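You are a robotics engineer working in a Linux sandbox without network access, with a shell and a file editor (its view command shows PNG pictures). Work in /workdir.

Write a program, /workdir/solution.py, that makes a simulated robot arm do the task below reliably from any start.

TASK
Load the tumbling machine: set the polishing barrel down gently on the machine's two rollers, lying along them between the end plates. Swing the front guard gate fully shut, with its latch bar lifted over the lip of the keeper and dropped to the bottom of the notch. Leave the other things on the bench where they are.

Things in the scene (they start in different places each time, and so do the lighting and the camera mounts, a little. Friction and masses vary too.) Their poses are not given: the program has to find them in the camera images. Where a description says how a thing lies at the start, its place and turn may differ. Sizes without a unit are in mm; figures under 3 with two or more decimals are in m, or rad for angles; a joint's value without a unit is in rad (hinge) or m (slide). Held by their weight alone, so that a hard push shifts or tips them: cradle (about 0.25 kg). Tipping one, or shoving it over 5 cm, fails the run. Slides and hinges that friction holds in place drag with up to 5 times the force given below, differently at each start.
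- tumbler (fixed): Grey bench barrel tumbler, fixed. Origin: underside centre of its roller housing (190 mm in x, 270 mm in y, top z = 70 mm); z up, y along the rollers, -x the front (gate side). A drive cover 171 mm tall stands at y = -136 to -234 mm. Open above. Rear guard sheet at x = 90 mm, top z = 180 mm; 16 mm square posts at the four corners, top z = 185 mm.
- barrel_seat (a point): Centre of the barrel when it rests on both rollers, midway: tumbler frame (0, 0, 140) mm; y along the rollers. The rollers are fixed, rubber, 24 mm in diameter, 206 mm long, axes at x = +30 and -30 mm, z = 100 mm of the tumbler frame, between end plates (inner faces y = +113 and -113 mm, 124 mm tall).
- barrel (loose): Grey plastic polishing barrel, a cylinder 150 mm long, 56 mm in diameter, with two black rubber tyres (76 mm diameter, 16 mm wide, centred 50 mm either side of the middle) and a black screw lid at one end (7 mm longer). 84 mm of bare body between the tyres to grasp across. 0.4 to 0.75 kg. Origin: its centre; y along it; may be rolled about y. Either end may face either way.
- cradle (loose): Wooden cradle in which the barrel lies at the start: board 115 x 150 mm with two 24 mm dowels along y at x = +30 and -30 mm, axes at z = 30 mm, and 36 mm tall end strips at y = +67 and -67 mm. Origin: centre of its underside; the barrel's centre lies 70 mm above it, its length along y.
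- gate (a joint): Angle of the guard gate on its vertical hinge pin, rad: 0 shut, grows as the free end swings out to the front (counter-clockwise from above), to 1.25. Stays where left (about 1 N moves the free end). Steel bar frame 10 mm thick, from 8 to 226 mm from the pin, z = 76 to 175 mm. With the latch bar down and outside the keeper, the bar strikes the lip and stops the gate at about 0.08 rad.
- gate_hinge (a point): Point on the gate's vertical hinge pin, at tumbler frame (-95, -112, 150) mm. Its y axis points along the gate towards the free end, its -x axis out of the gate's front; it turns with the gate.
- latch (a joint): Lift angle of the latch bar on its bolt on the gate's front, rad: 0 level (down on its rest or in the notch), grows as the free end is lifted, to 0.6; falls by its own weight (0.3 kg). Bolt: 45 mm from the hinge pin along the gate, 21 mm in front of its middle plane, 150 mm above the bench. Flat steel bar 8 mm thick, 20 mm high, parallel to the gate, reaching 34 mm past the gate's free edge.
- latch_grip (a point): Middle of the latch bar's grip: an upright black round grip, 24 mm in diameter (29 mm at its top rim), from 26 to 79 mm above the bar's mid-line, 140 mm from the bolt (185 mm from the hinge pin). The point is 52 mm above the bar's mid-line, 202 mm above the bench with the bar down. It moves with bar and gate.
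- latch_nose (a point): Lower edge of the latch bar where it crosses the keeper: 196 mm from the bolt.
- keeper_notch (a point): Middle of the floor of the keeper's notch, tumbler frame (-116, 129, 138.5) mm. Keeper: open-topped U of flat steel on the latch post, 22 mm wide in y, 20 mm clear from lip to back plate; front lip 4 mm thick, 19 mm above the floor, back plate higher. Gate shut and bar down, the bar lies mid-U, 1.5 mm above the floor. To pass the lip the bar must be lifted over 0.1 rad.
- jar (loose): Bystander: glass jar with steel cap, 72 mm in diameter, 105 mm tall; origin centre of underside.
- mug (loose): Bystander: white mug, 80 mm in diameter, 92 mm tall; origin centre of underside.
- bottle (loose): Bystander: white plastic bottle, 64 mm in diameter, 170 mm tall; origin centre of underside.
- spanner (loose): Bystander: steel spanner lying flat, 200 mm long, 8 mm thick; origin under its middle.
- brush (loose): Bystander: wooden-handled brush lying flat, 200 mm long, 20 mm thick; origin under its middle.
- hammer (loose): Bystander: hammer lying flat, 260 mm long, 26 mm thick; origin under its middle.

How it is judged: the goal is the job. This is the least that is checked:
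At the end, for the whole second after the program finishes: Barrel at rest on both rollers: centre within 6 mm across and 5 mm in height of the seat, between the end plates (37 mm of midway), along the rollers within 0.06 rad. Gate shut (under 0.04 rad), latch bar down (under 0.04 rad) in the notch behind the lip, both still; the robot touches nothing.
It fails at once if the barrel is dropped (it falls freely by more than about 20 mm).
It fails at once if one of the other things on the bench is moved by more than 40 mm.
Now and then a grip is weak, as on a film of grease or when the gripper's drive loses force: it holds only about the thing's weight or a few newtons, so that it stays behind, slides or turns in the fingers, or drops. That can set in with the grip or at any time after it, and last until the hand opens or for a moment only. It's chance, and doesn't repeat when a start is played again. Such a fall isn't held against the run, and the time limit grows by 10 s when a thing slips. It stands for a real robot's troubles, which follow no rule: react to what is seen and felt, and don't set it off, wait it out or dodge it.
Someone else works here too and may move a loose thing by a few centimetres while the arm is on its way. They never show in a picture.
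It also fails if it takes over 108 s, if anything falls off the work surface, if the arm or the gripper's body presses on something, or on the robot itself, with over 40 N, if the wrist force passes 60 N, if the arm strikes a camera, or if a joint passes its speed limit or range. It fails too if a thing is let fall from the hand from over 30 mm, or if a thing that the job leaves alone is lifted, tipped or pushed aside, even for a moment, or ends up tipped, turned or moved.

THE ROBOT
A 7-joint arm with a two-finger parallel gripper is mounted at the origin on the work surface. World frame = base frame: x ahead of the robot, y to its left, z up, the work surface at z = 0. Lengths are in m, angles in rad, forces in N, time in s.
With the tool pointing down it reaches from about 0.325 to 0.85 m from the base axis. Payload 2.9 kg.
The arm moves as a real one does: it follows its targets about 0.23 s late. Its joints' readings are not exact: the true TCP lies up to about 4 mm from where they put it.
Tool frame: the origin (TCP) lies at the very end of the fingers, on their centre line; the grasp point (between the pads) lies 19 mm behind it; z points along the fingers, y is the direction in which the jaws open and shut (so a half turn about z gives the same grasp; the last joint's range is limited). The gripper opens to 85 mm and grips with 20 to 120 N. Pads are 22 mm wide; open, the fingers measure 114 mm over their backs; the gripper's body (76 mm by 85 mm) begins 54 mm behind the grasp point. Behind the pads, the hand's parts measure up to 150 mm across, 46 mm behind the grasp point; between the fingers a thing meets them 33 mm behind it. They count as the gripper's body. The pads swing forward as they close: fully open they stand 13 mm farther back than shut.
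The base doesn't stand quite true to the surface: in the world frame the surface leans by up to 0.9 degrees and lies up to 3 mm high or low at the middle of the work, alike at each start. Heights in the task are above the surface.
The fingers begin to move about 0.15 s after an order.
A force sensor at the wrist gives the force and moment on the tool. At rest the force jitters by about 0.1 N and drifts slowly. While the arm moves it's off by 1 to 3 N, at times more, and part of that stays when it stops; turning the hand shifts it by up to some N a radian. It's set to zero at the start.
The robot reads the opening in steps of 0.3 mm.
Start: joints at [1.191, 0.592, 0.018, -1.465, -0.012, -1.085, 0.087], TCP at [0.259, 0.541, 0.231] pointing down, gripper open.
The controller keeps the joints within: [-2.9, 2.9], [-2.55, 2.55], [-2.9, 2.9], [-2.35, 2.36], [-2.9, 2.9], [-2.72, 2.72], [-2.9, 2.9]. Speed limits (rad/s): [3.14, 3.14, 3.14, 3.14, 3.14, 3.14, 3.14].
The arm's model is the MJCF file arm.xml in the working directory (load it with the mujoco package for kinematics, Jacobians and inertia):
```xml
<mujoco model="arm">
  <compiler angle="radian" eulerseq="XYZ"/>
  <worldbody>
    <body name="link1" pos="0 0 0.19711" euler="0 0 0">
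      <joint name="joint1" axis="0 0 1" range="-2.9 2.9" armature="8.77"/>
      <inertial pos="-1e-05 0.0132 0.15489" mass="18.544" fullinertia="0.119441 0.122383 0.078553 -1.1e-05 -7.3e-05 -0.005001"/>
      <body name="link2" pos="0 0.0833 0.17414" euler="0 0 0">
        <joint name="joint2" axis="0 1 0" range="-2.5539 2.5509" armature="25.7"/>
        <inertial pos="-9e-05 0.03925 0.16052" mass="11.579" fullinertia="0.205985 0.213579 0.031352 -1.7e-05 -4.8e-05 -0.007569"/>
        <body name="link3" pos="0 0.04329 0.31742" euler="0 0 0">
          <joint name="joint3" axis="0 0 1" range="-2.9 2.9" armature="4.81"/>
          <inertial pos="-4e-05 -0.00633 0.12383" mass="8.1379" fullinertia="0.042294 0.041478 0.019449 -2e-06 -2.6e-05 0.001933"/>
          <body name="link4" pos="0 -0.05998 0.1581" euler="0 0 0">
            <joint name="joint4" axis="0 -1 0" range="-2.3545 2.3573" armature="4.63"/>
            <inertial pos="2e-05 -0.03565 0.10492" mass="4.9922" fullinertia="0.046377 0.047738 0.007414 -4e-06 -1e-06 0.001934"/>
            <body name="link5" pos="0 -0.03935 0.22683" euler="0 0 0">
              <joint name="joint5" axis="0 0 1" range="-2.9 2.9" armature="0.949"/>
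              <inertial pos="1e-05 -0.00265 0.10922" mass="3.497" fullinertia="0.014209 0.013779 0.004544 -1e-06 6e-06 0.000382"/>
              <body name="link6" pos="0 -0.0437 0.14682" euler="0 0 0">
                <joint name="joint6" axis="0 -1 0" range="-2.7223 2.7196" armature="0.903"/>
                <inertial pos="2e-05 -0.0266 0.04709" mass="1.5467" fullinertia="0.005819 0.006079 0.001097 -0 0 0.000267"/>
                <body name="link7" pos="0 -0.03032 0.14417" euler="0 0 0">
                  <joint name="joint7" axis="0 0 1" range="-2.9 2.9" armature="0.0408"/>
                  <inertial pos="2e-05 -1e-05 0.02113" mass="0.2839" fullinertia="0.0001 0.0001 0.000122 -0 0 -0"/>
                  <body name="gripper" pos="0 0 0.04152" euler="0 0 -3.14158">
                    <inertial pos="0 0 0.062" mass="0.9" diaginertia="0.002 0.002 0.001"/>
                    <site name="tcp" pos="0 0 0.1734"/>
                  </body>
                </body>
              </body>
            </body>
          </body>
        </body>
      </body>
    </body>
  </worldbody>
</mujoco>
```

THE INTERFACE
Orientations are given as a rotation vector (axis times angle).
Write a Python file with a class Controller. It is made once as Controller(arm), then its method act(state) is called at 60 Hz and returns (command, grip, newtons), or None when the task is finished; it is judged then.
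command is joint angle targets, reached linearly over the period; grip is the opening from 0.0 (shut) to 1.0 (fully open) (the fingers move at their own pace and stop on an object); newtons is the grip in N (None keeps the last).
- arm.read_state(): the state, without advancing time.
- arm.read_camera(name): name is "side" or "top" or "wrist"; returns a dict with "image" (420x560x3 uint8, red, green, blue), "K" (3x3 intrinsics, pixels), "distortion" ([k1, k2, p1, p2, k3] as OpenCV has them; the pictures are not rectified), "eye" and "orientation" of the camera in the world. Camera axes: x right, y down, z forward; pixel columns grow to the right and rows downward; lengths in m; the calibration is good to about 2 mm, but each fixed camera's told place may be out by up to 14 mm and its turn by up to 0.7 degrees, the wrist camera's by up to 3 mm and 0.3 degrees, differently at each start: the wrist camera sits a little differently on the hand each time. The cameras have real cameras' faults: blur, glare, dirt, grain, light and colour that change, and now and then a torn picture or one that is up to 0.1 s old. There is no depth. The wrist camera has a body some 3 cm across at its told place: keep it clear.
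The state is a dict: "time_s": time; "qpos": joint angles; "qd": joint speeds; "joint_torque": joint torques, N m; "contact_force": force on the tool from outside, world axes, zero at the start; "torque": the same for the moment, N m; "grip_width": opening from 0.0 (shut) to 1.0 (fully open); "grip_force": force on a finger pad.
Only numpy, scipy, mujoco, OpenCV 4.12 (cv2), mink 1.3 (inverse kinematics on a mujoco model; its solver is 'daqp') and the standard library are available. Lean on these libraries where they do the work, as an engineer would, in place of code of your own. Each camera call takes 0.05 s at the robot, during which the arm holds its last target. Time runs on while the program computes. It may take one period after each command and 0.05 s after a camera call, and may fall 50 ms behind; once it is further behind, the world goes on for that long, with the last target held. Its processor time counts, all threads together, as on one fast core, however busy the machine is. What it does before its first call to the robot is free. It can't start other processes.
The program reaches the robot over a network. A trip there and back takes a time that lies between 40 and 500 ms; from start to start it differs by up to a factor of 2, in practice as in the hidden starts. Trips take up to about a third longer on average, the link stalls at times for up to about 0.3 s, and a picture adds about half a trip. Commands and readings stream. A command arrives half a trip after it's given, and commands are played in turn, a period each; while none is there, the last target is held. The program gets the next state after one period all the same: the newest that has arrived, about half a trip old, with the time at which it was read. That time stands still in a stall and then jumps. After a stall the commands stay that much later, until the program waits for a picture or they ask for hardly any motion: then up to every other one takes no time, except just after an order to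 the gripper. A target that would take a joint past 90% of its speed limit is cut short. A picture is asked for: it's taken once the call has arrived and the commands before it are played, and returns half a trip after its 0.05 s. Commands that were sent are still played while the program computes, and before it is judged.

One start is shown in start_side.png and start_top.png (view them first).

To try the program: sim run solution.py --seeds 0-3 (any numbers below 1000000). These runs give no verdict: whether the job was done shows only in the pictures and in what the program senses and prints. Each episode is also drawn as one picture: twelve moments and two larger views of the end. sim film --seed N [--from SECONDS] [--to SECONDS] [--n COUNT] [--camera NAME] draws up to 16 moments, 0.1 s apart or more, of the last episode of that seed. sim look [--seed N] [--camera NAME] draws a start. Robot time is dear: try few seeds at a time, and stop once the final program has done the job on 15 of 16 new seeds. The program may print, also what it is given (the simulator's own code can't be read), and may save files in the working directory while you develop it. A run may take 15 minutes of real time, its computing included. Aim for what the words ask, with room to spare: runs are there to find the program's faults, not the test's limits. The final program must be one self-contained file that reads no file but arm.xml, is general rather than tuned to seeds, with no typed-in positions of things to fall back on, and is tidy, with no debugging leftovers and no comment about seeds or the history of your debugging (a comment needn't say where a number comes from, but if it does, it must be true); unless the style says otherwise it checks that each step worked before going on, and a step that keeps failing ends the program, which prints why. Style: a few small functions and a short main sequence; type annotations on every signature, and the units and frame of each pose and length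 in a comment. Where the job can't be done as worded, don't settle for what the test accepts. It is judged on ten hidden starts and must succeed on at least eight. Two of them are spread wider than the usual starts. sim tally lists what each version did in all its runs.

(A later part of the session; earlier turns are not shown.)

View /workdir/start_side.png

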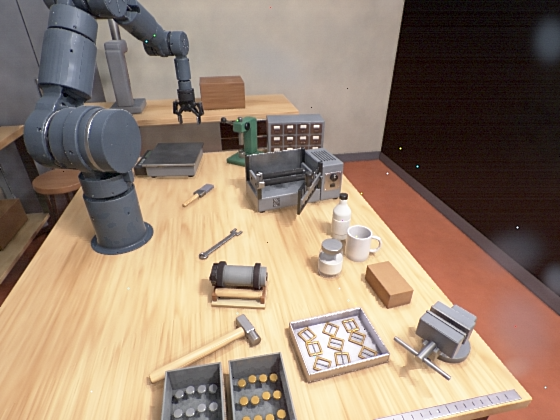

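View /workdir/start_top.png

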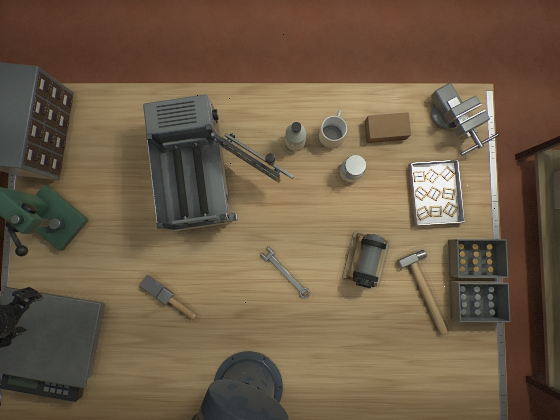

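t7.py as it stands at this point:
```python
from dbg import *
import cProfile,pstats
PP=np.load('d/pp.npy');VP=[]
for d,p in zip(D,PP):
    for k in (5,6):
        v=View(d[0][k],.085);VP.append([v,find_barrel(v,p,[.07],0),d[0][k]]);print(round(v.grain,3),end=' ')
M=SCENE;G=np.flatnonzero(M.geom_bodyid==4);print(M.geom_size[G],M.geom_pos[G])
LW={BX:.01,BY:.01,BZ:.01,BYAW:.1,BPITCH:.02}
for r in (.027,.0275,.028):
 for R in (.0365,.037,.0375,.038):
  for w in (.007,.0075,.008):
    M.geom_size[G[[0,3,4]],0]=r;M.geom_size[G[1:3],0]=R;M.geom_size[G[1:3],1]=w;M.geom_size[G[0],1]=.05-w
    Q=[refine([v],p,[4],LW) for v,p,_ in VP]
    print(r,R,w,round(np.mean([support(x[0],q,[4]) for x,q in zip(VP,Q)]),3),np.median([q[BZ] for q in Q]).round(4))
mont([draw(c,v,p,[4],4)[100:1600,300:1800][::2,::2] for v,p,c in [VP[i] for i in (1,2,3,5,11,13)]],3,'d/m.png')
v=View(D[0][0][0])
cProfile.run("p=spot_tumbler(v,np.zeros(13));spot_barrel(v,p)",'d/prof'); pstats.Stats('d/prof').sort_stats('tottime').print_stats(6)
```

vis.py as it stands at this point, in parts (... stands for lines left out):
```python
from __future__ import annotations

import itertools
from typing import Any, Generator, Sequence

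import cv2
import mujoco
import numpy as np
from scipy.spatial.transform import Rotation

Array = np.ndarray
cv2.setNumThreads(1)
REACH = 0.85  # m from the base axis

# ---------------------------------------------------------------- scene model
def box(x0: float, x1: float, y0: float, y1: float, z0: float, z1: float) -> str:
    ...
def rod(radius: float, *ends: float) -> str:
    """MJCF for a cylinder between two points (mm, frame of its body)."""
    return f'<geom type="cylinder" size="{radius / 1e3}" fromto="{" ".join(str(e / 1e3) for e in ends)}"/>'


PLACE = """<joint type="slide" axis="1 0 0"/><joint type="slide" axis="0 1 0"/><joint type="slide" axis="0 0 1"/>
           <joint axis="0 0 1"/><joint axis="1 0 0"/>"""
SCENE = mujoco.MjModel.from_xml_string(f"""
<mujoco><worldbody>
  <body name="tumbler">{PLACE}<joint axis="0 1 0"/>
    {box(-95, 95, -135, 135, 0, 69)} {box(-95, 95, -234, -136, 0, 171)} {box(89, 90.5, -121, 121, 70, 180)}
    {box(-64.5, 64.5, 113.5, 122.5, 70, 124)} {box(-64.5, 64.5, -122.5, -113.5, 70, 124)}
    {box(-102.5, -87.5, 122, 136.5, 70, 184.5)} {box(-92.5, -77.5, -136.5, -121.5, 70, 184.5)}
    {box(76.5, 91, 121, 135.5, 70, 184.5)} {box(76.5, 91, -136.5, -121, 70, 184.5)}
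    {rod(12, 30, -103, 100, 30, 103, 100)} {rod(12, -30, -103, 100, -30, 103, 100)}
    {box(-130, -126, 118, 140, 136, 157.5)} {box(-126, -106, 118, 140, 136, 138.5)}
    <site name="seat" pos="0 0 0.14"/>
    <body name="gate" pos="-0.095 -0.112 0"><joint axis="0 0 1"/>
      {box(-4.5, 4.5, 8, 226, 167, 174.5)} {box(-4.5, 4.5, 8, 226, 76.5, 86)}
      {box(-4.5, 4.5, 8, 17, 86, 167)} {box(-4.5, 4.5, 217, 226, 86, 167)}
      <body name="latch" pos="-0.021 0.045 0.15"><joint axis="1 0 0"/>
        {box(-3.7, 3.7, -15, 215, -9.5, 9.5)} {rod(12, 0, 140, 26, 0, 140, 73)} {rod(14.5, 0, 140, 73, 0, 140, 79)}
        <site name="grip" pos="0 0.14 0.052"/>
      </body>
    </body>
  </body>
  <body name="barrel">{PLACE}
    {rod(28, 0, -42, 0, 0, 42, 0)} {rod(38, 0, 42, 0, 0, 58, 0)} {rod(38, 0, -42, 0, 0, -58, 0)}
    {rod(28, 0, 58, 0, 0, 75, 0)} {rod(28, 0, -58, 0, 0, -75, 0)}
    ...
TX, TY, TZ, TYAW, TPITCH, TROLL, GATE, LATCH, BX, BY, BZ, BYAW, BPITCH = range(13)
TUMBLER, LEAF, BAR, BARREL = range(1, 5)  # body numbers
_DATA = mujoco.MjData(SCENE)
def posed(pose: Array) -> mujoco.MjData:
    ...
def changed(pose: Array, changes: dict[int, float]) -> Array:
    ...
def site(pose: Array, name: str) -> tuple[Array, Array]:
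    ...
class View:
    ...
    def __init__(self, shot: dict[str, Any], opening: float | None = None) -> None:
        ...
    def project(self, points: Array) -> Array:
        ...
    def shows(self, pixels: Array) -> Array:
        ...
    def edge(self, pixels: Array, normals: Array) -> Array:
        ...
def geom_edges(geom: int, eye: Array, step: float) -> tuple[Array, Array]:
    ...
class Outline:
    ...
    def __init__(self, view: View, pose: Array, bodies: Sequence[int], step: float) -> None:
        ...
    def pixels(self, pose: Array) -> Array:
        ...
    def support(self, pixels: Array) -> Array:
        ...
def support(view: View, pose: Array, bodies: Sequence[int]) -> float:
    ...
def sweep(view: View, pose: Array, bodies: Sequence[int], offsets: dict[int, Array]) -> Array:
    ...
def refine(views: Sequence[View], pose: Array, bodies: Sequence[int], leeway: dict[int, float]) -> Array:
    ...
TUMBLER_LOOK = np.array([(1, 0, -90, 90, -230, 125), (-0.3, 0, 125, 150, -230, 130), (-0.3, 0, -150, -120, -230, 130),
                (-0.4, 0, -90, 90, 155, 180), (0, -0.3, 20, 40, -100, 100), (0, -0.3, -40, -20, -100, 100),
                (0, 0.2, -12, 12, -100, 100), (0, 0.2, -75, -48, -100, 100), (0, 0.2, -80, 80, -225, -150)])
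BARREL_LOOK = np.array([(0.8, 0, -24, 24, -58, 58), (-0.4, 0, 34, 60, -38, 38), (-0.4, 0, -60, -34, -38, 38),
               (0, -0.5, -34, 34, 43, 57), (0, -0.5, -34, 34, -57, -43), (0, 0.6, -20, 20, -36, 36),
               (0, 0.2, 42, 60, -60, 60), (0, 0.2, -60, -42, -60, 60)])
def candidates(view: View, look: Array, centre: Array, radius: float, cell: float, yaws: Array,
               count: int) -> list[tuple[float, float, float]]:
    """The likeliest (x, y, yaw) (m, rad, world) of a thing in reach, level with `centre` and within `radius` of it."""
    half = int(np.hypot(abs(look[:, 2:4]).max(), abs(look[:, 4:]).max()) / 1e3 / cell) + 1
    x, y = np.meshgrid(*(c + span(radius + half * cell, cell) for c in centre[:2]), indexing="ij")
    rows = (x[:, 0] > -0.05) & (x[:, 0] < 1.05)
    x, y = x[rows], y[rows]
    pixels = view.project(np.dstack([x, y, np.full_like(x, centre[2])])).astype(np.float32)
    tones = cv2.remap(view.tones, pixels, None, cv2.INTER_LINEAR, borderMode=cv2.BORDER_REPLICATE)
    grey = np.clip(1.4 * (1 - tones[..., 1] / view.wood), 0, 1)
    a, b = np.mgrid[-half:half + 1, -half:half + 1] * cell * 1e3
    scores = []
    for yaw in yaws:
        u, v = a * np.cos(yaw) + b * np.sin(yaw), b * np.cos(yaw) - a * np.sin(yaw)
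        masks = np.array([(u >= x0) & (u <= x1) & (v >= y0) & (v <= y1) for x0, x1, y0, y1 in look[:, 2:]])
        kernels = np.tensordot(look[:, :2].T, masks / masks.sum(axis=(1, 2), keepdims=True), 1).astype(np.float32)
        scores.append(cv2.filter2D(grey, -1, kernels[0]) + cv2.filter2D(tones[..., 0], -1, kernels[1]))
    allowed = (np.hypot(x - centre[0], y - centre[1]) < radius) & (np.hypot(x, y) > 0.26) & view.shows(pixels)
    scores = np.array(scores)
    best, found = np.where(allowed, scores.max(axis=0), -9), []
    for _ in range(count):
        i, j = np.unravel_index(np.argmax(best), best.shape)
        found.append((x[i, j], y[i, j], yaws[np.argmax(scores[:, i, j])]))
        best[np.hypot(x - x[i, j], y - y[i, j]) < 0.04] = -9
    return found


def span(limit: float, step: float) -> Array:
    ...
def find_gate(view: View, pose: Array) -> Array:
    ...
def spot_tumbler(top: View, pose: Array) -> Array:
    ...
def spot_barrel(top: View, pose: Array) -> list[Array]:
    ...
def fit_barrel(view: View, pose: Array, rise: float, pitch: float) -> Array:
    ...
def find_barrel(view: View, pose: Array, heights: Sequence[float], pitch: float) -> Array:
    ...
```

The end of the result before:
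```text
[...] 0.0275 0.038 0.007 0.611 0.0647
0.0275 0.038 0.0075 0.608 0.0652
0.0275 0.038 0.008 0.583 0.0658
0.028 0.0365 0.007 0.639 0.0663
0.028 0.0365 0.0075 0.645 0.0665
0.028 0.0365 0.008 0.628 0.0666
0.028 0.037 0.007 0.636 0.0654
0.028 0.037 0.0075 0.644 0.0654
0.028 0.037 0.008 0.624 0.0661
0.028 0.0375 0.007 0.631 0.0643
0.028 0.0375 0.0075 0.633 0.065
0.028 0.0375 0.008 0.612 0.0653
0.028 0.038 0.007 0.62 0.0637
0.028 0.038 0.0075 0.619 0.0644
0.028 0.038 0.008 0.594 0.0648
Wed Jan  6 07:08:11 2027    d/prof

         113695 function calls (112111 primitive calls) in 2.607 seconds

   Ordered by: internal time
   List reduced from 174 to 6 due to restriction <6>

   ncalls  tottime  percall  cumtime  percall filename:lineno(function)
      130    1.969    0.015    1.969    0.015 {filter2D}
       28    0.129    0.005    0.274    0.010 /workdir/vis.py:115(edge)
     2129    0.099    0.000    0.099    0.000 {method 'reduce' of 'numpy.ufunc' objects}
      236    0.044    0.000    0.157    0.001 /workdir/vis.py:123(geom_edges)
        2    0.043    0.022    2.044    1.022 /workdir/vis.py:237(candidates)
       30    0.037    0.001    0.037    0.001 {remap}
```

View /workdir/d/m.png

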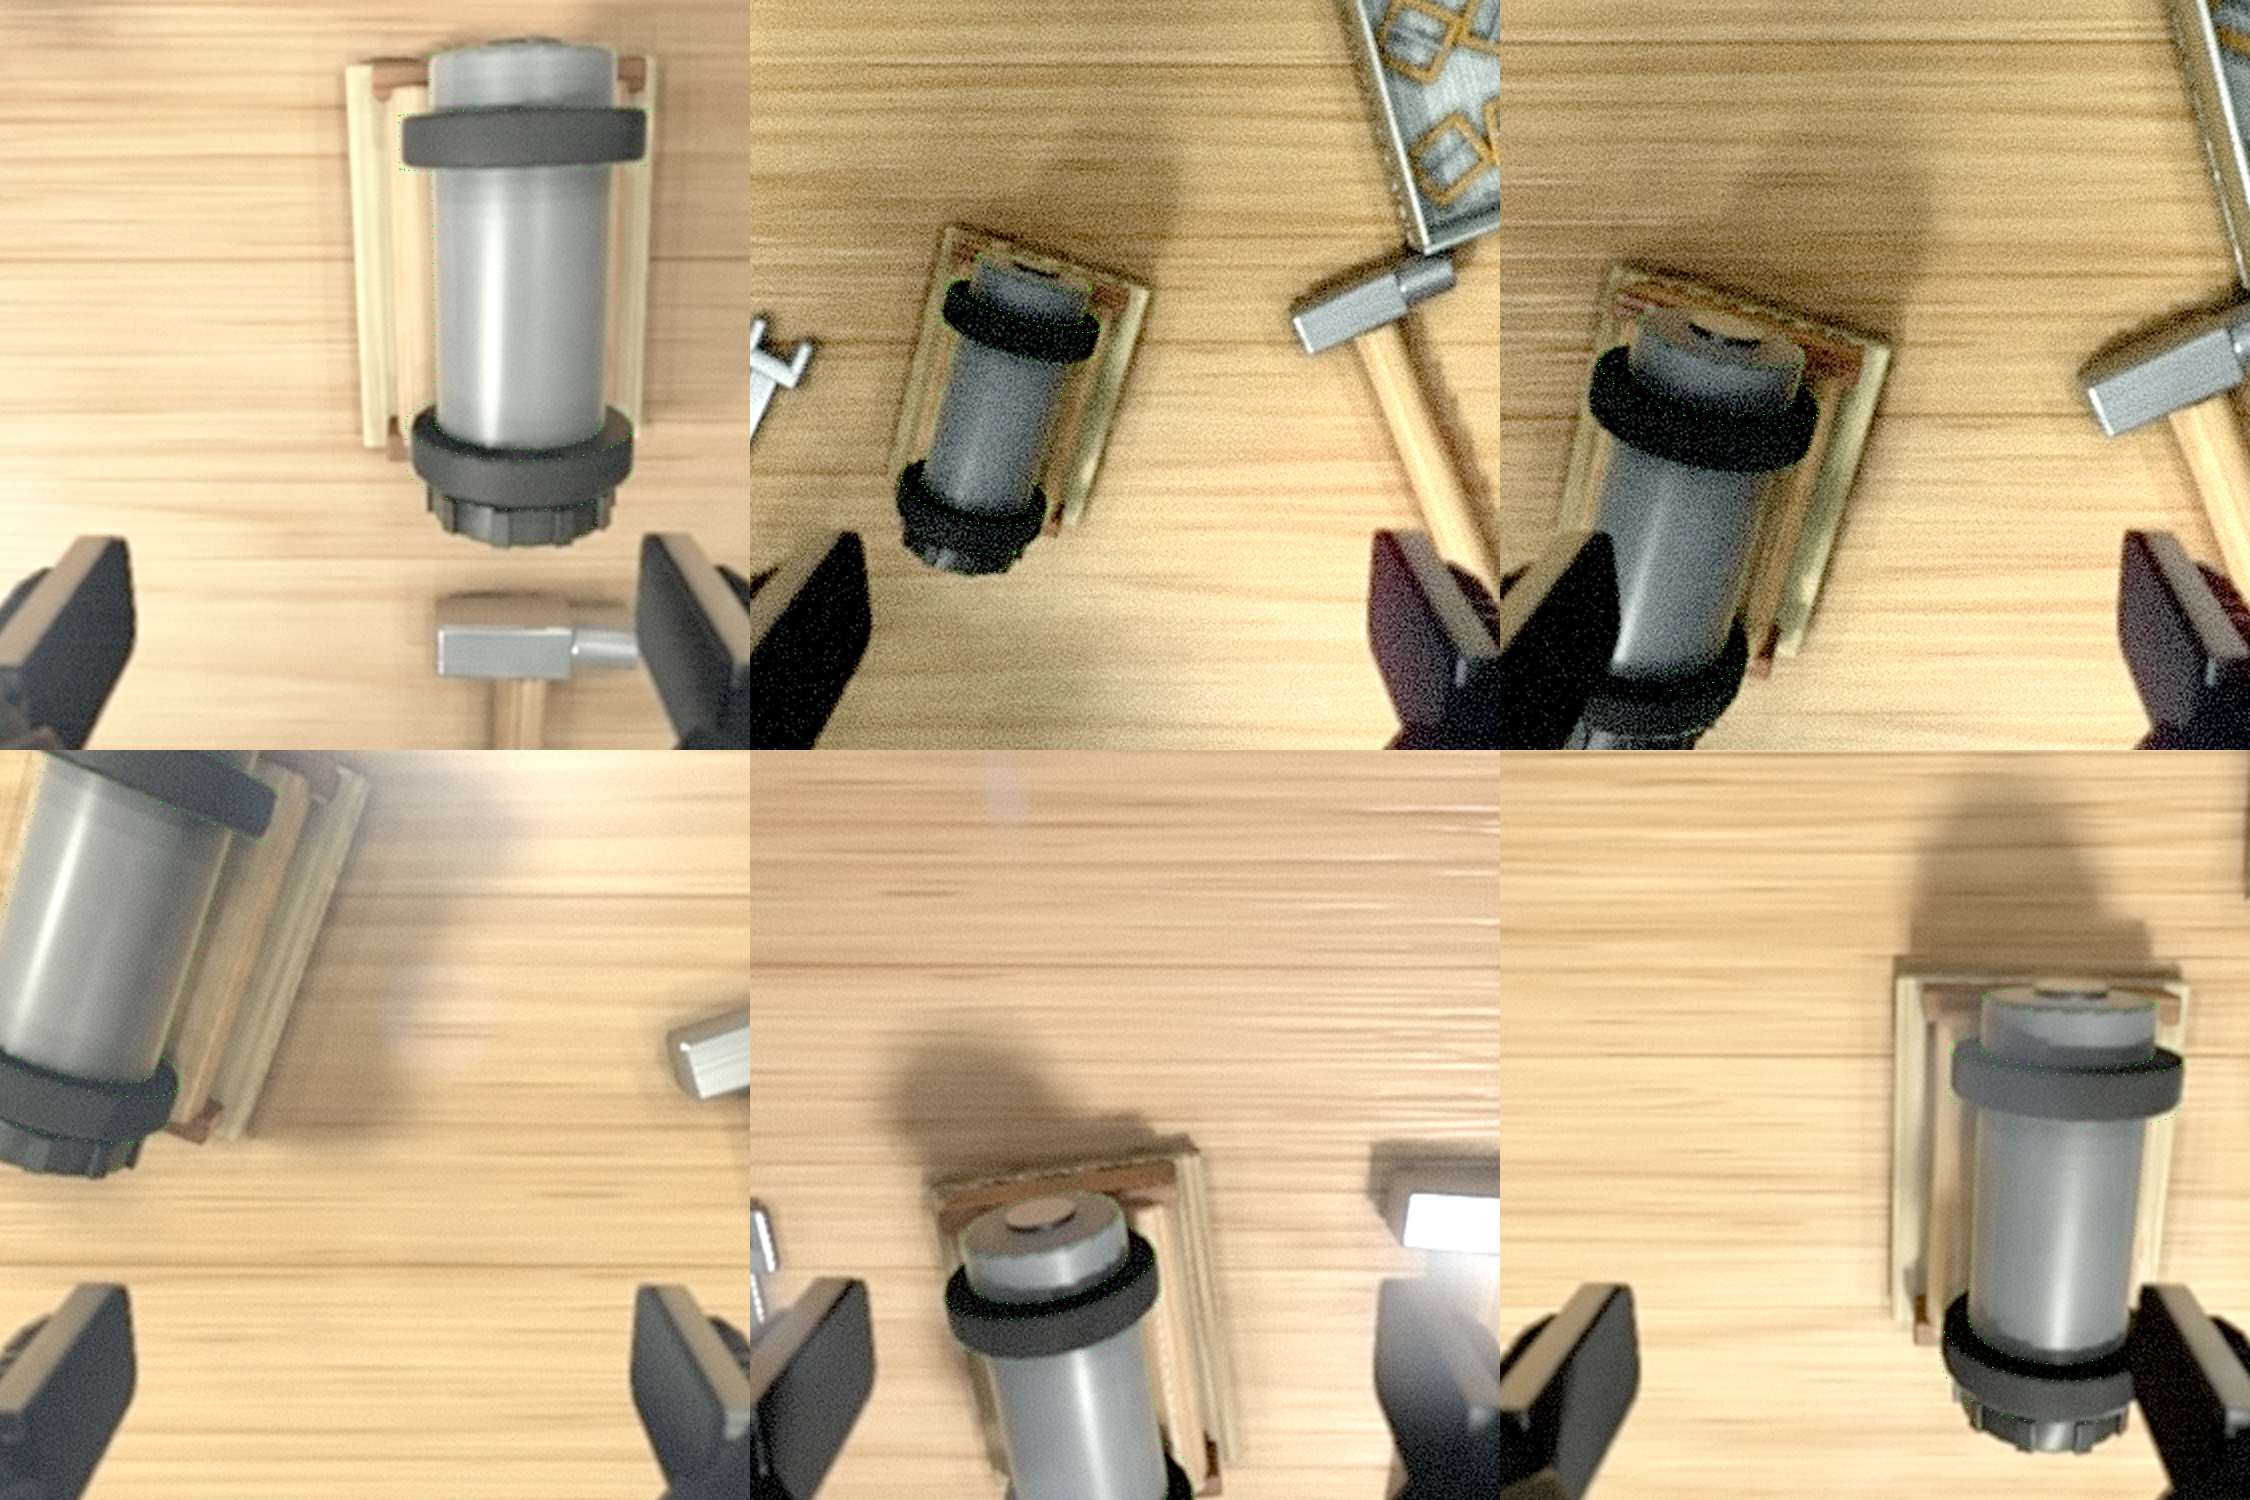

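```bash
cd /workdir; python - <<'E'
s=open('vis.py').read()
s=s.replace("{rod(28, 0, -42, 0, 0, 42, 0)} {rod(38, 0, 42, 0, 0, 58, 0)} {rod(38, 0, -42, 0, 0, -58, 0)}","{rod(28, 0, -42.5, 0, 0, 42.5, 0)} {rod(37, 0, 42.5, 0, 0, 57.5, 0)} {rod(37, 0, -42.5, 0, 0, -57.5, 0)}")
s=s.replace("{rod(28, 0, 58, 0, 0, 75, 0)} {rod(28, 0, -58, 0, 0, -75, 0)}","{rod(28, 0, 57.5, 0, 0, 75, 0)} {rod(28, 0, -57.5, 0, 0, -75, 0)}")
s=s.replace("    a, b = np.mgrid[-half:half + 1, -half:half + 1] * cell * 1e3\n","""    shape = [fft.next_fast_len(n, real=True) for n in x.shape]
    spectra = fft.rfft2(np.array([grey, tones[..., 0]]), shape)
    a, b = np.mgrid[-half:half + 1, -half:half + 1] * cell * 1e3
""")
s=s.replace("        scores.append(cv2.filter2D(grey, -1, kernels[0]) + cv2.filter2D(tones[..., 0], -1, kernels[1]))\n","""        match = fft.irfft2((spectra * fft.rfft2(kernels, shape).conj()).sum(axis=0), shape)
        scores.append(np.roll(match, (half, half), axis=(0, 1))[:x.shape[0], :x.shape[1]])
""")
s=s.replace("rows = (x[:, 0] > -0.05) & (x[:, 0] < 1.05)\n    x, y = x[rows], y[rows]","ahead = x[:, 0] > -half * cell\n    x, y = x[ahead], y[ahead]")
s=s.replace("(np.hypot(x, y) > 0.26) & view","(np.hypot(x, y) > 0.26) & (x > 0) & view")
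s=s.replace("from scipy.spatial","from scipy import fft\nfrom scipy.spatial").replace("import mujoco\n","import mink\nimport mujoco\n").replace("Any, Generator","Any, Callable, Generator")
open('vis.py','w').write(s)
E
cat > ctl.py <<'E'


# ---------------------------------------------------------------- arm and gripper

Pose = tuple[Array, Array]  # position (m, world) and axes (columns, world)
Command = tuple[Array, float, float]
Steps = Generator[Command, None, Any]  # yields one command a period
PERIOD = 1 / 60  # s
FULL_OPENING = 0.085  # m
UP = np.array([0.0, 0.0, 1.0])


class Setback(Exception):
    """A step did not work; the message says why."""


class Hand:
    """Moves the TCP along paths, works the fingers and takes pictures."""

    def __init__(self, arm: Any) -> None:
        model = mujoco.MjModel.from_xml_path("arm.xml")
        self.arm, self.state = arm, {}
        self.target, self.reading = mink.Configuration(model), mink.Configuration(model)
        self.tcp_task = mink.FrameTask("tcp", "site", position_cost=1.0, orientation_cost=1.0)
        self.elbow_task = mink.PostureTask(model, cost=[0, 0, 0.03, 0, 0, 0, 0])
        self.elbow_task.set_target(np.zeros(model.nq))
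        self.limits = [mink.ConfigurationLimit(model, min_distance_from_limits=0.03),
                       mink.VelocityLimit(model, {model.joint(i).name: 2.2 for i in range(model.njnt)})]
        self.opening, self.newtons = 1.0, 40.0

    @property
    def force(self) -> Array:
        """Force on the tool (N, world)."""
        return np.asarray(self.state["contact_force"])

    @property
    def width(self) -> float:
        """Gap between the pads (m)."""
        return self.state["grip_width"] * FULL_OPENING

    def pose(self, measured: bool = False) -> Pose:
        """The TCP's commanded pose, or its last measured one."""
        if measured:
            self.reading.update(np.asarray(self.state["qpos"]))
        frame = (self.reading if measured else self.target).get_transform_frame_to_world("tcp", "site")
        return frame.translation().copy(), frame.rotation().as_matrix()

    def command(self, pose: Pose | None = None) -> Command:
        """This period's command: on to `pose`, or hold."""
        if pose is not None:
            self.tcp_task.set_target(mink.SE3.from_rotation_and_translation(mink.SO3.from_matrix(pose[1]), pose[0]))
            speeds = mink.solve_ik(self.target, [self.tcp_task, self.elbow_task], PERIOD, "daqp", 1e-4, limits=self.limits)
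            self.target.integrate_inplace(speeds, PERIOD)
        return self.target.q.copy(), self.opening, self.newtons

    def follow(self, path: Callable[[float], Pose], seconds: float, stop: Callable[[], bool] | None = None,
               steady: bool = False) -> Steps:
        """Run `path` from 0 to 1, eased or at a steady pace. Returns whether `stop` cut it short."""
        for u in np.linspace(0, 1, int(seconds / PERIOD) + 2)[1:]:
            if stop and stop():
                return True
            yield self.command(path(u if steady else u ** 3 * (10 - 15 * u + 6 * u * u)))
        return False

    def move(self, goal: Pose, speed: float = 0.3, stop: Callable[[], bool] | None = None, steady: bool = False) -> Steps:
        """Go to `goal` at a mean `speed` (m/s), curving round the base. Returns whether `stop` cut it short."""
        start, axes = self.pose()
        ends = np.array([[np.hypot(p[0], p[1]), np.arctan2(p[1], p[0]), p[2]] for p in (start, goal[0])])
        swing = Rotation.from_rotvec((ends[1, 1] - ends[0, 1]) * UP)
        turn = (swing.inv() * Rotation.from_matrix(goal[1] @ axes.T)).as_rotvec()

        def path(u: float) -> Pose:
            radius, bearing, z = ends[0] + u * (ends[1] - ends[0])
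            turned = Rotation.from_rotvec((bearing - ends[0, 1]) * UP) * Rotation.from_rotvec(u * turn)
            return np.array([radius * np.cos(bearing), radius * np.sin(bearing), z]), turned.as_matrix() @ axes

        seconds = max(np.linalg.norm(goal[0] - start) / speed, np.linalg.norm(turn) / 0.9) + (0 if steady else 0.35)
        return (yield from self.follow(path, seconds, stop, steady))

    def shifted(self, offset: Array) -> Pose:
        """The commanded pose moved by `offset` (m, world)."""
        position, axes = self.pose()
        return position + offset, axes

    def wait(self, done: Callable[[], bool], timeout: float) -> Steps:
        """Hold still until `done`, for at most `timeout` (s). Returns whether it came true."""
        for _ in range(int(timeout / PERIOD)):
            if done():
                return True
            yield self.command()
        return False

    def pause(self, seconds: float) -> Steps:
        """Hold still. Returns the mean force (N, world) meanwhile."""
        forces = []
        for _ in range(int(seconds / PERIOD)):
            forces.append(self.force)
            yield self.command()
        return np.mean(forces, axis=0)

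    def settle(self) -> Steps:
        """Wait until the readings show the arm at its target. Returns the force (N, world) at rest."""
        yield from self.wait(lambda: np.abs(self.state["qpos"] - self.target.q).max() < 0.003, 1.5)
        return (yield from self.pause(0.15))

    def close(self, newtons: float) -> Steps:
        """Shut the fingers on whatever is between them."""
        self.opening, self.newtons = 0.0, newtons
        yield from self.wait(lambda: self.state["grip_force"] > 0.6 * newtons or self.width < 0.01, 2.5)
        yield from self.pause(0.25)

    def open(self) -> Steps:
        """Open the fingers fully."""
        self.opening = 1.0
        if not (yield from self.wait(lambda: self.width > 0.08, 3.0)):
            raise Setback("the fingers did not open")

    def look(self) -> Steps:
        """Come to rest and return a wrist picture."""
        yield from self.pause(0.45)
        return View(self.arm.read_camera("wrist"), self.width)


def hand_over(axes: Array, position: Array) -> Array:
    """Tool axes pointing down a thing's z with the jaws across its y, the camera on the side away from the base."""
    along = axes[:, 1] * (1 if axes[:2, 1] @ position[:2] > 0 else -1)
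    return np.column_stack([along, np.cross(-axes[:, 2], along), -axes[:, 2]])


def viewpoint(position: Array, axes: Array) -> Pose:
    """An upright tool pose near `position` (m, world), turned like a thing's `axes` and well within reach."""
    radius, yaw = np.hypot(*position[:2]), np.arctan2(-axes[0, 1], axes[1, 1])
    scale = np.clip(radius, 0.34, 0.82 - 0.27 * position[2]) / radius
    return position * [scale, scale, 1], hand_over(Rotation.from_rotvec(yaw * UP).as_matrix(), position)


# ---------------------------------------------------------------- the job

CLEAR_HEIGHT = 0.29  # m, world: a TCP here keeps the hand and a held barrel above the latch grip
BARREL_DEPTH = 0.016  # m behind the TCP at which the barrel's axis is held
GRIP_DEPTH = 0.018  # m behind the TCP at which the latch grip's middle is held
LATCH_LIFT = 0.24  # rad
SEEN = 0.36  # least edge support at which a fit is believed
TUMBLER_LEEWAY = {TX: 0.02, TY: 0.02, TZ: 0.01, TYAW: 0.1, TPITCH: 0.01, TROLL: 0.01, GATE: 0.1}  # m, rad


class Job:
    """The steps of the task, sharing the hand and the latest scene pose."""

    def __init__(self, hand: Hand) -> None:
        self.hand, self.scene = hand, changed(np.zeros(SCENE.nq), {BZ: -1.0})
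        self.home = hand.pose()  # the start pose, out of the top camera's way
        self.leads: list[Array] = []  # rough places of the barrel still to be looked at
        self.slack = 0.0  # m along the latch bar that the hand has yielded

    def note(self, text: str) -> None:
        """Print a line of progress."""
        print(f"{self.hand.state['time_s']:5.1f} s  {text}")

    def rise(self) -> Steps:
        """Go straight up to where the hand can travel."""
        height = CLEAR_HEIGHT - self.hand.pose()[0][2]
        if height > 0.005:
            yield from self.hand.move(self.hand.shifted(height * UP), 0.2)

    def survey(self) -> Steps:
        """Find the tumbler and the barrel from above, then measure the tumbler with the wrist camera."""
        yield from self.hand.move(self.home)
        top = View(self.hand.arm.read_camera("top"))
        self.scene = spot_tumbler(top, self.scene)
        if support(top, self.scene, [TUMBLER]) < 0.25:
            raise Setback("the top camera does not show the tumbler")
        self.leads = spot_barrel(top, self.scene)[:2]
        yield from self.inspect(0.036)

    def inspect(self, doubt: float) -> Steps:
        """Measure tumbler, gate and latch from above, the tumbler's place being known to `doubt` (m). Returns the view."""
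        seat, axes = site(self.scene, "seat")
        yield from self.rise()
        yield from self.hand.move(viewpoint(seat + axes @ [-0.075, 0, 0.25], axes))
        view = yield from self.hand.look()
        scene = sweep(view, self.scene, [TUMBLER], {TX: span(doubt, 0.003), TY: span(doubt, 0.003), TYAW: span(0.03, 0.015)})
        scene = refine([view], scene, [TUMBLER], TUMBLER_LEEWAY)
        scene = refine([view], find_gate(view, scene), [TUMBLER, LEAF, BAR], TUMBLER_LEEWAY)
        if min(support(view, scene, [TUMBLER]), support(view, scene, [LEAF, BAR])) < SEEN:
            raise Setback("the wrist camera does not show the tumbler and its gate clearly")
        self.scene = scene
        return view

    def sight_barrel(self, height: float, heights: Sequence[float], pitch: float) -> Steps:
        """Look at the barrel from `height` (m) over its supposed centre. Returns how far off (m) that was, or None."""
        centre, axes = site(self.scene, "barrel")
        yield from self.hand.move(viewpoint(centre + height * UP, axes))
        view = yield from self.hand.look()
        scene = find_barrel(view, self.scene, heights, pitch)
        if support(view, scene, [BARREL]) < SEEN:
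            return None
        self.scene = scene
        return float(np.linalg.norm(site(scene, "barrel")[0] - centre))

    def locate_barrel(self, fallen: bool) -> Steps:
        """Follow up the leads, taking new ones from the top camera if there are none, and end just over the barrel."""
        if not self.leads:
            yield from self.rise()
            yield from self.hand.move(viewpoint(self.home[0] * [1, 1, 0] + CLEAR_HEIGHT * UP, self.home[1][:, [1, 0, 2]]), 0.4)
            yield from self.hand.pause(0.3)
            self.leads = spot_barrel(View(self.hand.arm.read_camera("top")), self.scene)[:3]
        heights, pitch = ([0.035, 0.065, 0.11, 0.14], 0.2) if fallen else ([0.07], 0.0)
        while self.leads:
            self.scene[BX:] = self.leads.pop(0)[BX:]
            yield from self.rise()
            if (yield from self.sight_barrel(max(CLEAR_HEIGHT - self.scene[BZ], 0.18), heights, pitch)) is not None:
                break
        else:
            raise Setback("the barrel is nowhere to be seen")
        for _ in range(3):  # until it stays put: someone may shift it while the arm comes
            self.leads = [self.scene]
            shift = yield from self.sight_barrel(0.06, [self.scene[BZ]], pitch)
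            if shift is None:
                break
            if shift < 0.015:
                return
        raise Setback("the barrel is not clear from close by")

    def holds_barrel(self) -> bool:
        """Whether the fingers stand at the barrel's diameter."""
        return abs(self.hand.width - 0.056) < 0.006

    def touch_down(self, depth: float) -> Steps:
        """Lower slowly by up to `depth` (m) until something takes the load. Returns whether it did."""
        hand = self.hand
        rest = yield from hand.settle()
        touched = yield from hand.move(hand.shifted(-depth * UP), 0.006, lambda: hand.force[2] > rest[2] + 3.5, steady=True)
        if touched:
            yield from hand.move(hand.pose(measured=True), 0.03, steady=True)
        return touched

    def pick_barrel(self) -> Steps:
        """Grasp the barrel across its middle and lift it a little; put it back if it does not come along."""
        hand, (centre, axes) = self.hand, site(self.scene, "barrel")
        tool = hand_over(axes, centre)
        grasp, empty = (centre + BARREL_DEPTH * tool[:, 2], tool), hand.force

        def blocked() -> bool:
            return bool(np.linalg.norm(hand.force - empty) > 8)

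        yield from hand.move((centre - 0.05 * tool[:, 2], tool), 0.1)
        if (yield from hand.move(grasp, 0.05, blocked)):
            raise Setback("the hand met something on its way down to the barrel")
        empty = yield from hand.settle()
        yield from hand.close(40)
        if not self.holds_barrel():
            raise Setback(f"the fingers closed to {hand.width * 1e3:.0f} mm, not on the barrel's body")
        yield from hand.move(hand.shifted(0.018 * UP), 0.05)
        weight = (empty - (yield from hand.settle()))[2]
        held = yield from self.held_barrel()
        sag = site(held, "barrel")[0][2] - (centre[2] + 0.018)
        self.note(f"barrel lifted: weight {weight:.1f} N, sag {sag*1e3:.1f} mm, pitch {held[BPITCH]:.3f}")
        if not self.holds_barrel() or weight < 2 or sag < -0.008:
            yield from hand.move((grasp[0] + 0.008 * UP, tool), 0.03)
            yield from self.touch_down(0.008)
            raise Setback("the barrel slid in the fingers as it was lifted")

    def held_barrel(self) -> Steps:
        """The scene pose with the barrel as it lies in the fingers."""
        view, (position, tool) = (yield from self.hand.look()), self.hand.pose()
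        x, y, z = position - BARREL_DEPTH * tool[:, 2]
        guess = changed(self.scene, {BX: x, BY: y, BZ: z, BYAW: np.arctan2(-tool[0, 0], tool[1, 0]), BPITCH: np.arcsin(tool[2, 0])})
        scene = fit_barrel(view, guess, 0.012, 0.3)
        self.note(f"held {(scene-guess)[BX:].round(4)} {support(view, scene, [BARREL]):.2f}")
        return scene if support(view, scene, [BARREL]) > SEEN else guess

    def seat_barrel(self) -> Steps:
        """Carry the barrel over the gate, lower it until the rollers bear it, and let go."""
        hand, (seat, axes) = self.hand, site(self.scene, "seat")
        tool = hand_over(axes, seat)

        def lost() -> bool:
            return not self.holds_barrel()

        self.leads = []
        yield from hand.move(hand.shifted((CLEAR_HEIGHT - hand.pose()[0][2]) * UP), 0.2, lost)
        yield from hand.move((seat * [1, 1, 0] + CLEAR_HEIGHT * UP, tool), 0.25, lost)
        yield from hand.move((seat + 0.04 * UP, tool), 0.15, lost)
        if lost():
            raise Setback("the barrel slipped out of the fingers")
        held = yield from self.held_barrel()
        centre, position = site(held, "barrel")[0], hand.pose()[0]
        level = Rotation.from_rotvec((held[BPITCH] - np.arcsin(tool[2, 0])) * -tool[:, 1]).as_matrix()
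        offset = tool @ (tool.T @ (position - centre) * [1, 0, 1])
        yield from hand.move((seat + level @ offset + 0.007 * UP, level @ tool), 0.06)
        self.scene[BX:] = [*seat, self.scene[TYAW], 0]
        self.leads = [self.scene]
        touched = yield from self.touch_down(0.014)
        self.note(f"touched {touched} {(hand.pose()[0]-level@offset-seat).round(4)}")
        yield from hand.open()

    def check_barrel(self, view: View) -> None:
        """Raise a setback unless the view shows the barrel on both rollers."""
        seat, axes = site(self.scene, "seat")
        scene = fit_barrel(view, self.scene, 0.006, 0.0)
        across, along, above = (site(scene, "barrel")[0] - seat) @ axes
        skew = (scene[BYAW] - scene[TYAW] + np.pi / 2) % np.pi - np.pi / 2
        self.note(f"barrel {across * 1e3:.1f} mm across, {along * 1e3:.1f} along, {above * 1e3:.1f} above the seat, skew {skew:.3f} rad, {support(view, scene, [BARREL]):.2f}")
        if support(view, scene, [BARREL]) < SEEN or abs(across) > 0.005 or abs(along) > 0.03 or abs(above) > 0.012 or abs(skew) > 0.05:
            raise Setback("the barrel does not lie on both rollers")
        self.scene = scene

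    def load_barrel(self) -> Steps:
        """Get the barrel from wherever it is on to the rollers."""
        yield from self.locate_barrel(not self.leads)
        yield from self.pick_barrel()
        yield from self.seat_barrel()
        self.check_barrel((yield from self.inspect(0.006)))

    def latch_pose(self, gate: float, latch: float) -> Pose:
        """The tool pose that holds the latch grip at these angles (rad), the jaws across the gate."""
        seat, shut = site(self.scene, "seat")
        position, axes = site(changed(self.scene, {GATE: gate, LATCH: latch}), "grip")
        tool = axes @ shut.T @ hand_over(shut, seat)
        return position + GRIP_DEPTH * tool[:, 2] + self.slack * axes[:, 1], tool

    def work_latch(self, gate: float, latch: float, seconds: float, rest: Array, limit: float, steady: bool = False) -> Steps:
        """Lead the grip to these angles (rad), yielding along the bar. Returns whether a force of `limit` (N) over `rest` stopped it."""
        hand, start = self.hand, self.scene[[GATE, LATCH]]

        def path(u: float) -> Pose:
            self.scene[[GATE, LATCH]] = start + u * (np.array([gate, latch]) - start)
            pull = (hand.force - rest) @ site(self.scene, "grip")[1][:, 1]
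            self.slack += 1.5e-4 * PERIOD * np.clip(pull - np.clip(pull, -2, 2), -15, 15)
            return self.latch_pose(*self.scene[[GATE, LATCH]])

        def resisted() -> bool:
            push = (hand.force - rest) @ site(self.scene, "grip")[1]
            return bool(np.hypot(push[0], push[2]) > limit or abs(push[1]) > 30)

        return (yield from hand.follow(path, seconds, resisted, steady))

    def shut_gate(self) -> Steps:
        """Lift the latch by its grip, swing the gate on to its stop, lower the bar into the notch and let go."""
        hand, gate, self.slack = self.hand, self.scene[GATE], 0.0
        position, tool = self.latch_pose(gate, self.scene[LATCH])
        yield from hand.move((position + 0.07 * UP, tool))
        yield from hand.move((position, tool), 0.06)
        rest = yield from hand.settle()
        yield from hand.close(25)
        self.note(f"latch held {hand.width*1e3:.1f}")
        if not 0.018 < hand.width < 0.033:
            raise Setback("the fingers missed the latch grip")
        near = min(gate, 0.13)
        if (yield from self.work_latch(gate, LATCH_LIFT, 1.5, rest, 20)):
            raise Setback("the latch would not lift")
        if (yield from self.work_latch(near, LATCH_LIFT, 0.5 + (gate - near) / 0.25, rest, 20)):
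            raise Setback("the gate met something")
        yield from hand.settle()
        self.note(f"latch near {hand.width*1e3:.1f} slack {self.slack*1e3:.1f}")
        yield from self.work_latch(0.03, LATCH_LIFT, 1.6, rest, 14, steady=True)
        stopped = yield from self.work_latch(-0.04, LATCH_LIFT, 3.0, rest, 12, steady=True)
        lag = (hand.pose(measured=True)[0] - hand.pose()[0]) @ -site(self.scene, "grip")[1][:, 0] / 0.185
        self.note(f"stopped {stopped} at {self.scene[GATE]:.3f} lag {lag:.3f}")
        yield from self.work_latch(self.scene[GATE] + lag + 0.004, LATCH_LIFT, 0.2, rest, np.inf)
        r = yield from self.work_latch(self.scene[GATE], 0.01, 2.0, rest, 20)
        yield from hand.settle()
        yield from hand.open()
        view = yield from self.inspect(0.006)
        scene = refine([view], self.scene, [LEAF, BAR], {GATE: 0.05, LATCH: 0.1})
        self.note(f"gate {scene[GATE]:.3f} latch {scene[LATCH]:.3f} {r}")
        self.check_barrel(view)

    def insist(self, step: Callable[[], Steps], tries: int) -> Steps:
        """Run a step until it works, letting go and backing off after each setback."""
        for _ in range(tries):
            try:
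                return (yield from step())
            except Setback as setback:
                self.note(f"setback: {setback}")
                yield from self.hand.open()
                yield from self.rise()
        raise Setback(f"{step.__name__} failed {tries} times")


def main(hand: Hand) -> Steps:
    """The whole task."""
    hand.target.update(np.asarray(hand.state["qpos"]))
    job = Job(hand)
    try:
        yield from job.insist(job.survey, 3)
        yield from job.insist(job.load_barrel, 4)
        yield from job.insist(job.shut_gate, 1)
        job.note("done")
    except Setback as setback:
        job.note(f"giving up: {setback}")


class Controller:
    """Plays the main sequence, one command a period."""

    def __init__(self, arm: Any) -> None:
        self.hand = Hand(arm)
        self.steps = main(self.hand)

    def act(self, state: dict[str, Any]) -> Command | None:
        """The next command, or None once finished."""
        self.hand.state = state
        return next(self.steps, None)
E
cat > suffix.py <<'E'

import pickle as _pk, time as _t
_C=Controller
class _Arm:
    def __init__(s,a,o): s.a=a;s.o=o
    def read_camera(s,n):
        c=s.a.read_camera(n); s.o.pics.append(dict(c,name=n,t=s.o.hand.state['time_s'],width=s.o.hand.width,scene=_J[0].scene.copy(),pose=s.o.hand.pose())); return c
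    def read_state(s): return s.a.read_state()
_J=[];_ji=Job.__init__
def _i(s,h): _ji(s,h);_J[:]=[s]
Job.__init__=_i
class Controller(_C):
    def __init__(s,arm):
        s.pics=[];s.log=[];super().__init__(_Arm(arm,s));s.fn=None;s.n=0
    def act(s,st):
        r=super().act(st)
        s.log.append(np.r_[st['time_s'],st['contact_force'],st['grip_width']*85,st['grip_force'],s.hand.pose()[0],s.hand.pose(True)[0],_J[0].scene[6:8],_J[0].slack,st['torque']])
        if s.fn is None: s.fn='d/r_%d.pkl'%round(s.pics[0]['eye'][0]*1e5) if s.pics else None; s.fn and print(s.fn)
        s.n+=1
        if r is None or (s.n%300==0 and s.fn): _pk.dump((s.pics,np.array(s.log)),open(s.fn,'wb'))
        return r
E
cat vis.py ctl.py suffix.py > dev.py; OPENBLAS_NUM_THREADS=1 python t7.py | tail -12; sim run dev.py --seeds 0
```

```text
   Ordered by: internal time
   List reduced from 198 to 6 due to restriction <6>

   ncalls  tottime  percall  cumtime  percall filename:lineno(function)
       28    0.100    0.004    0.232    0.008 /workdir/vis.py:117(edge)
     2194    0.080    0.000    0.080    0.000 {method 'reduce' of 'numpy.ufunc' objects}
      236    0.030    0.000    0.118    0.001 /workdir/vis.py:125(geom_edges)
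       30    0.026    0.001    0.026    0.001 {remap}
        2    0.023    0.011    0.090    0.045 /workdir/vis.py:239(candidates)


seed 0: ran (68.52 s, 1.48 s of it while the program computed)
  peaks (forces smoothed over 0.04 s; joint_speed as a share of its limit): {'wrist_N': 26.49, 'joint_speed': 0.4}
  printed:
    d/r_45612.pkl
     16.3 s  held [ 0.0008 -0.0002 -0.0123 -0.0034 -0.024 ] 0.53
     16.3 s  barrel lifted: weight -4.8 N, sag -12.3 mm, pitch -0.059
     20.6 s  setback: the barrel slid in the fingers as it was lifted
     32.3 s  held [ 0.0004 -0.0024  0.0012  0.0058  0.0031] 0.58
     32.3 s  barrel lifted: weight 4.8 N, sag 1.2 mm, pitch -0.035
     38.6 s  held [ 0.0013 -0.0002  0.0006 -0.0001  0.027 ] 0.49
     42.3 s  touched True [ 0.0001 -0.0003  0.0036]
     45.4 s  barrel -0.6 mm across, -2.4 along, 5.0 above the seat, skew 0.004 rad, 0.55
     51.1 s  latch held 27.0
     57.8 s  latch near 27.0 slack 4.8
     59.5 s  stopped True at 0.030 lag 0.046
     66.4 s  gate 0.090 latch -0.007 False
     66.4 s  barrel -0.3 mm across, -2.1 along, 4.0 above the seat, skew 0.010 rad, 0.56
     66.4 s  done
seed 0 drawn, picture: /workdir/pics/film_9_0.png
1 run
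```

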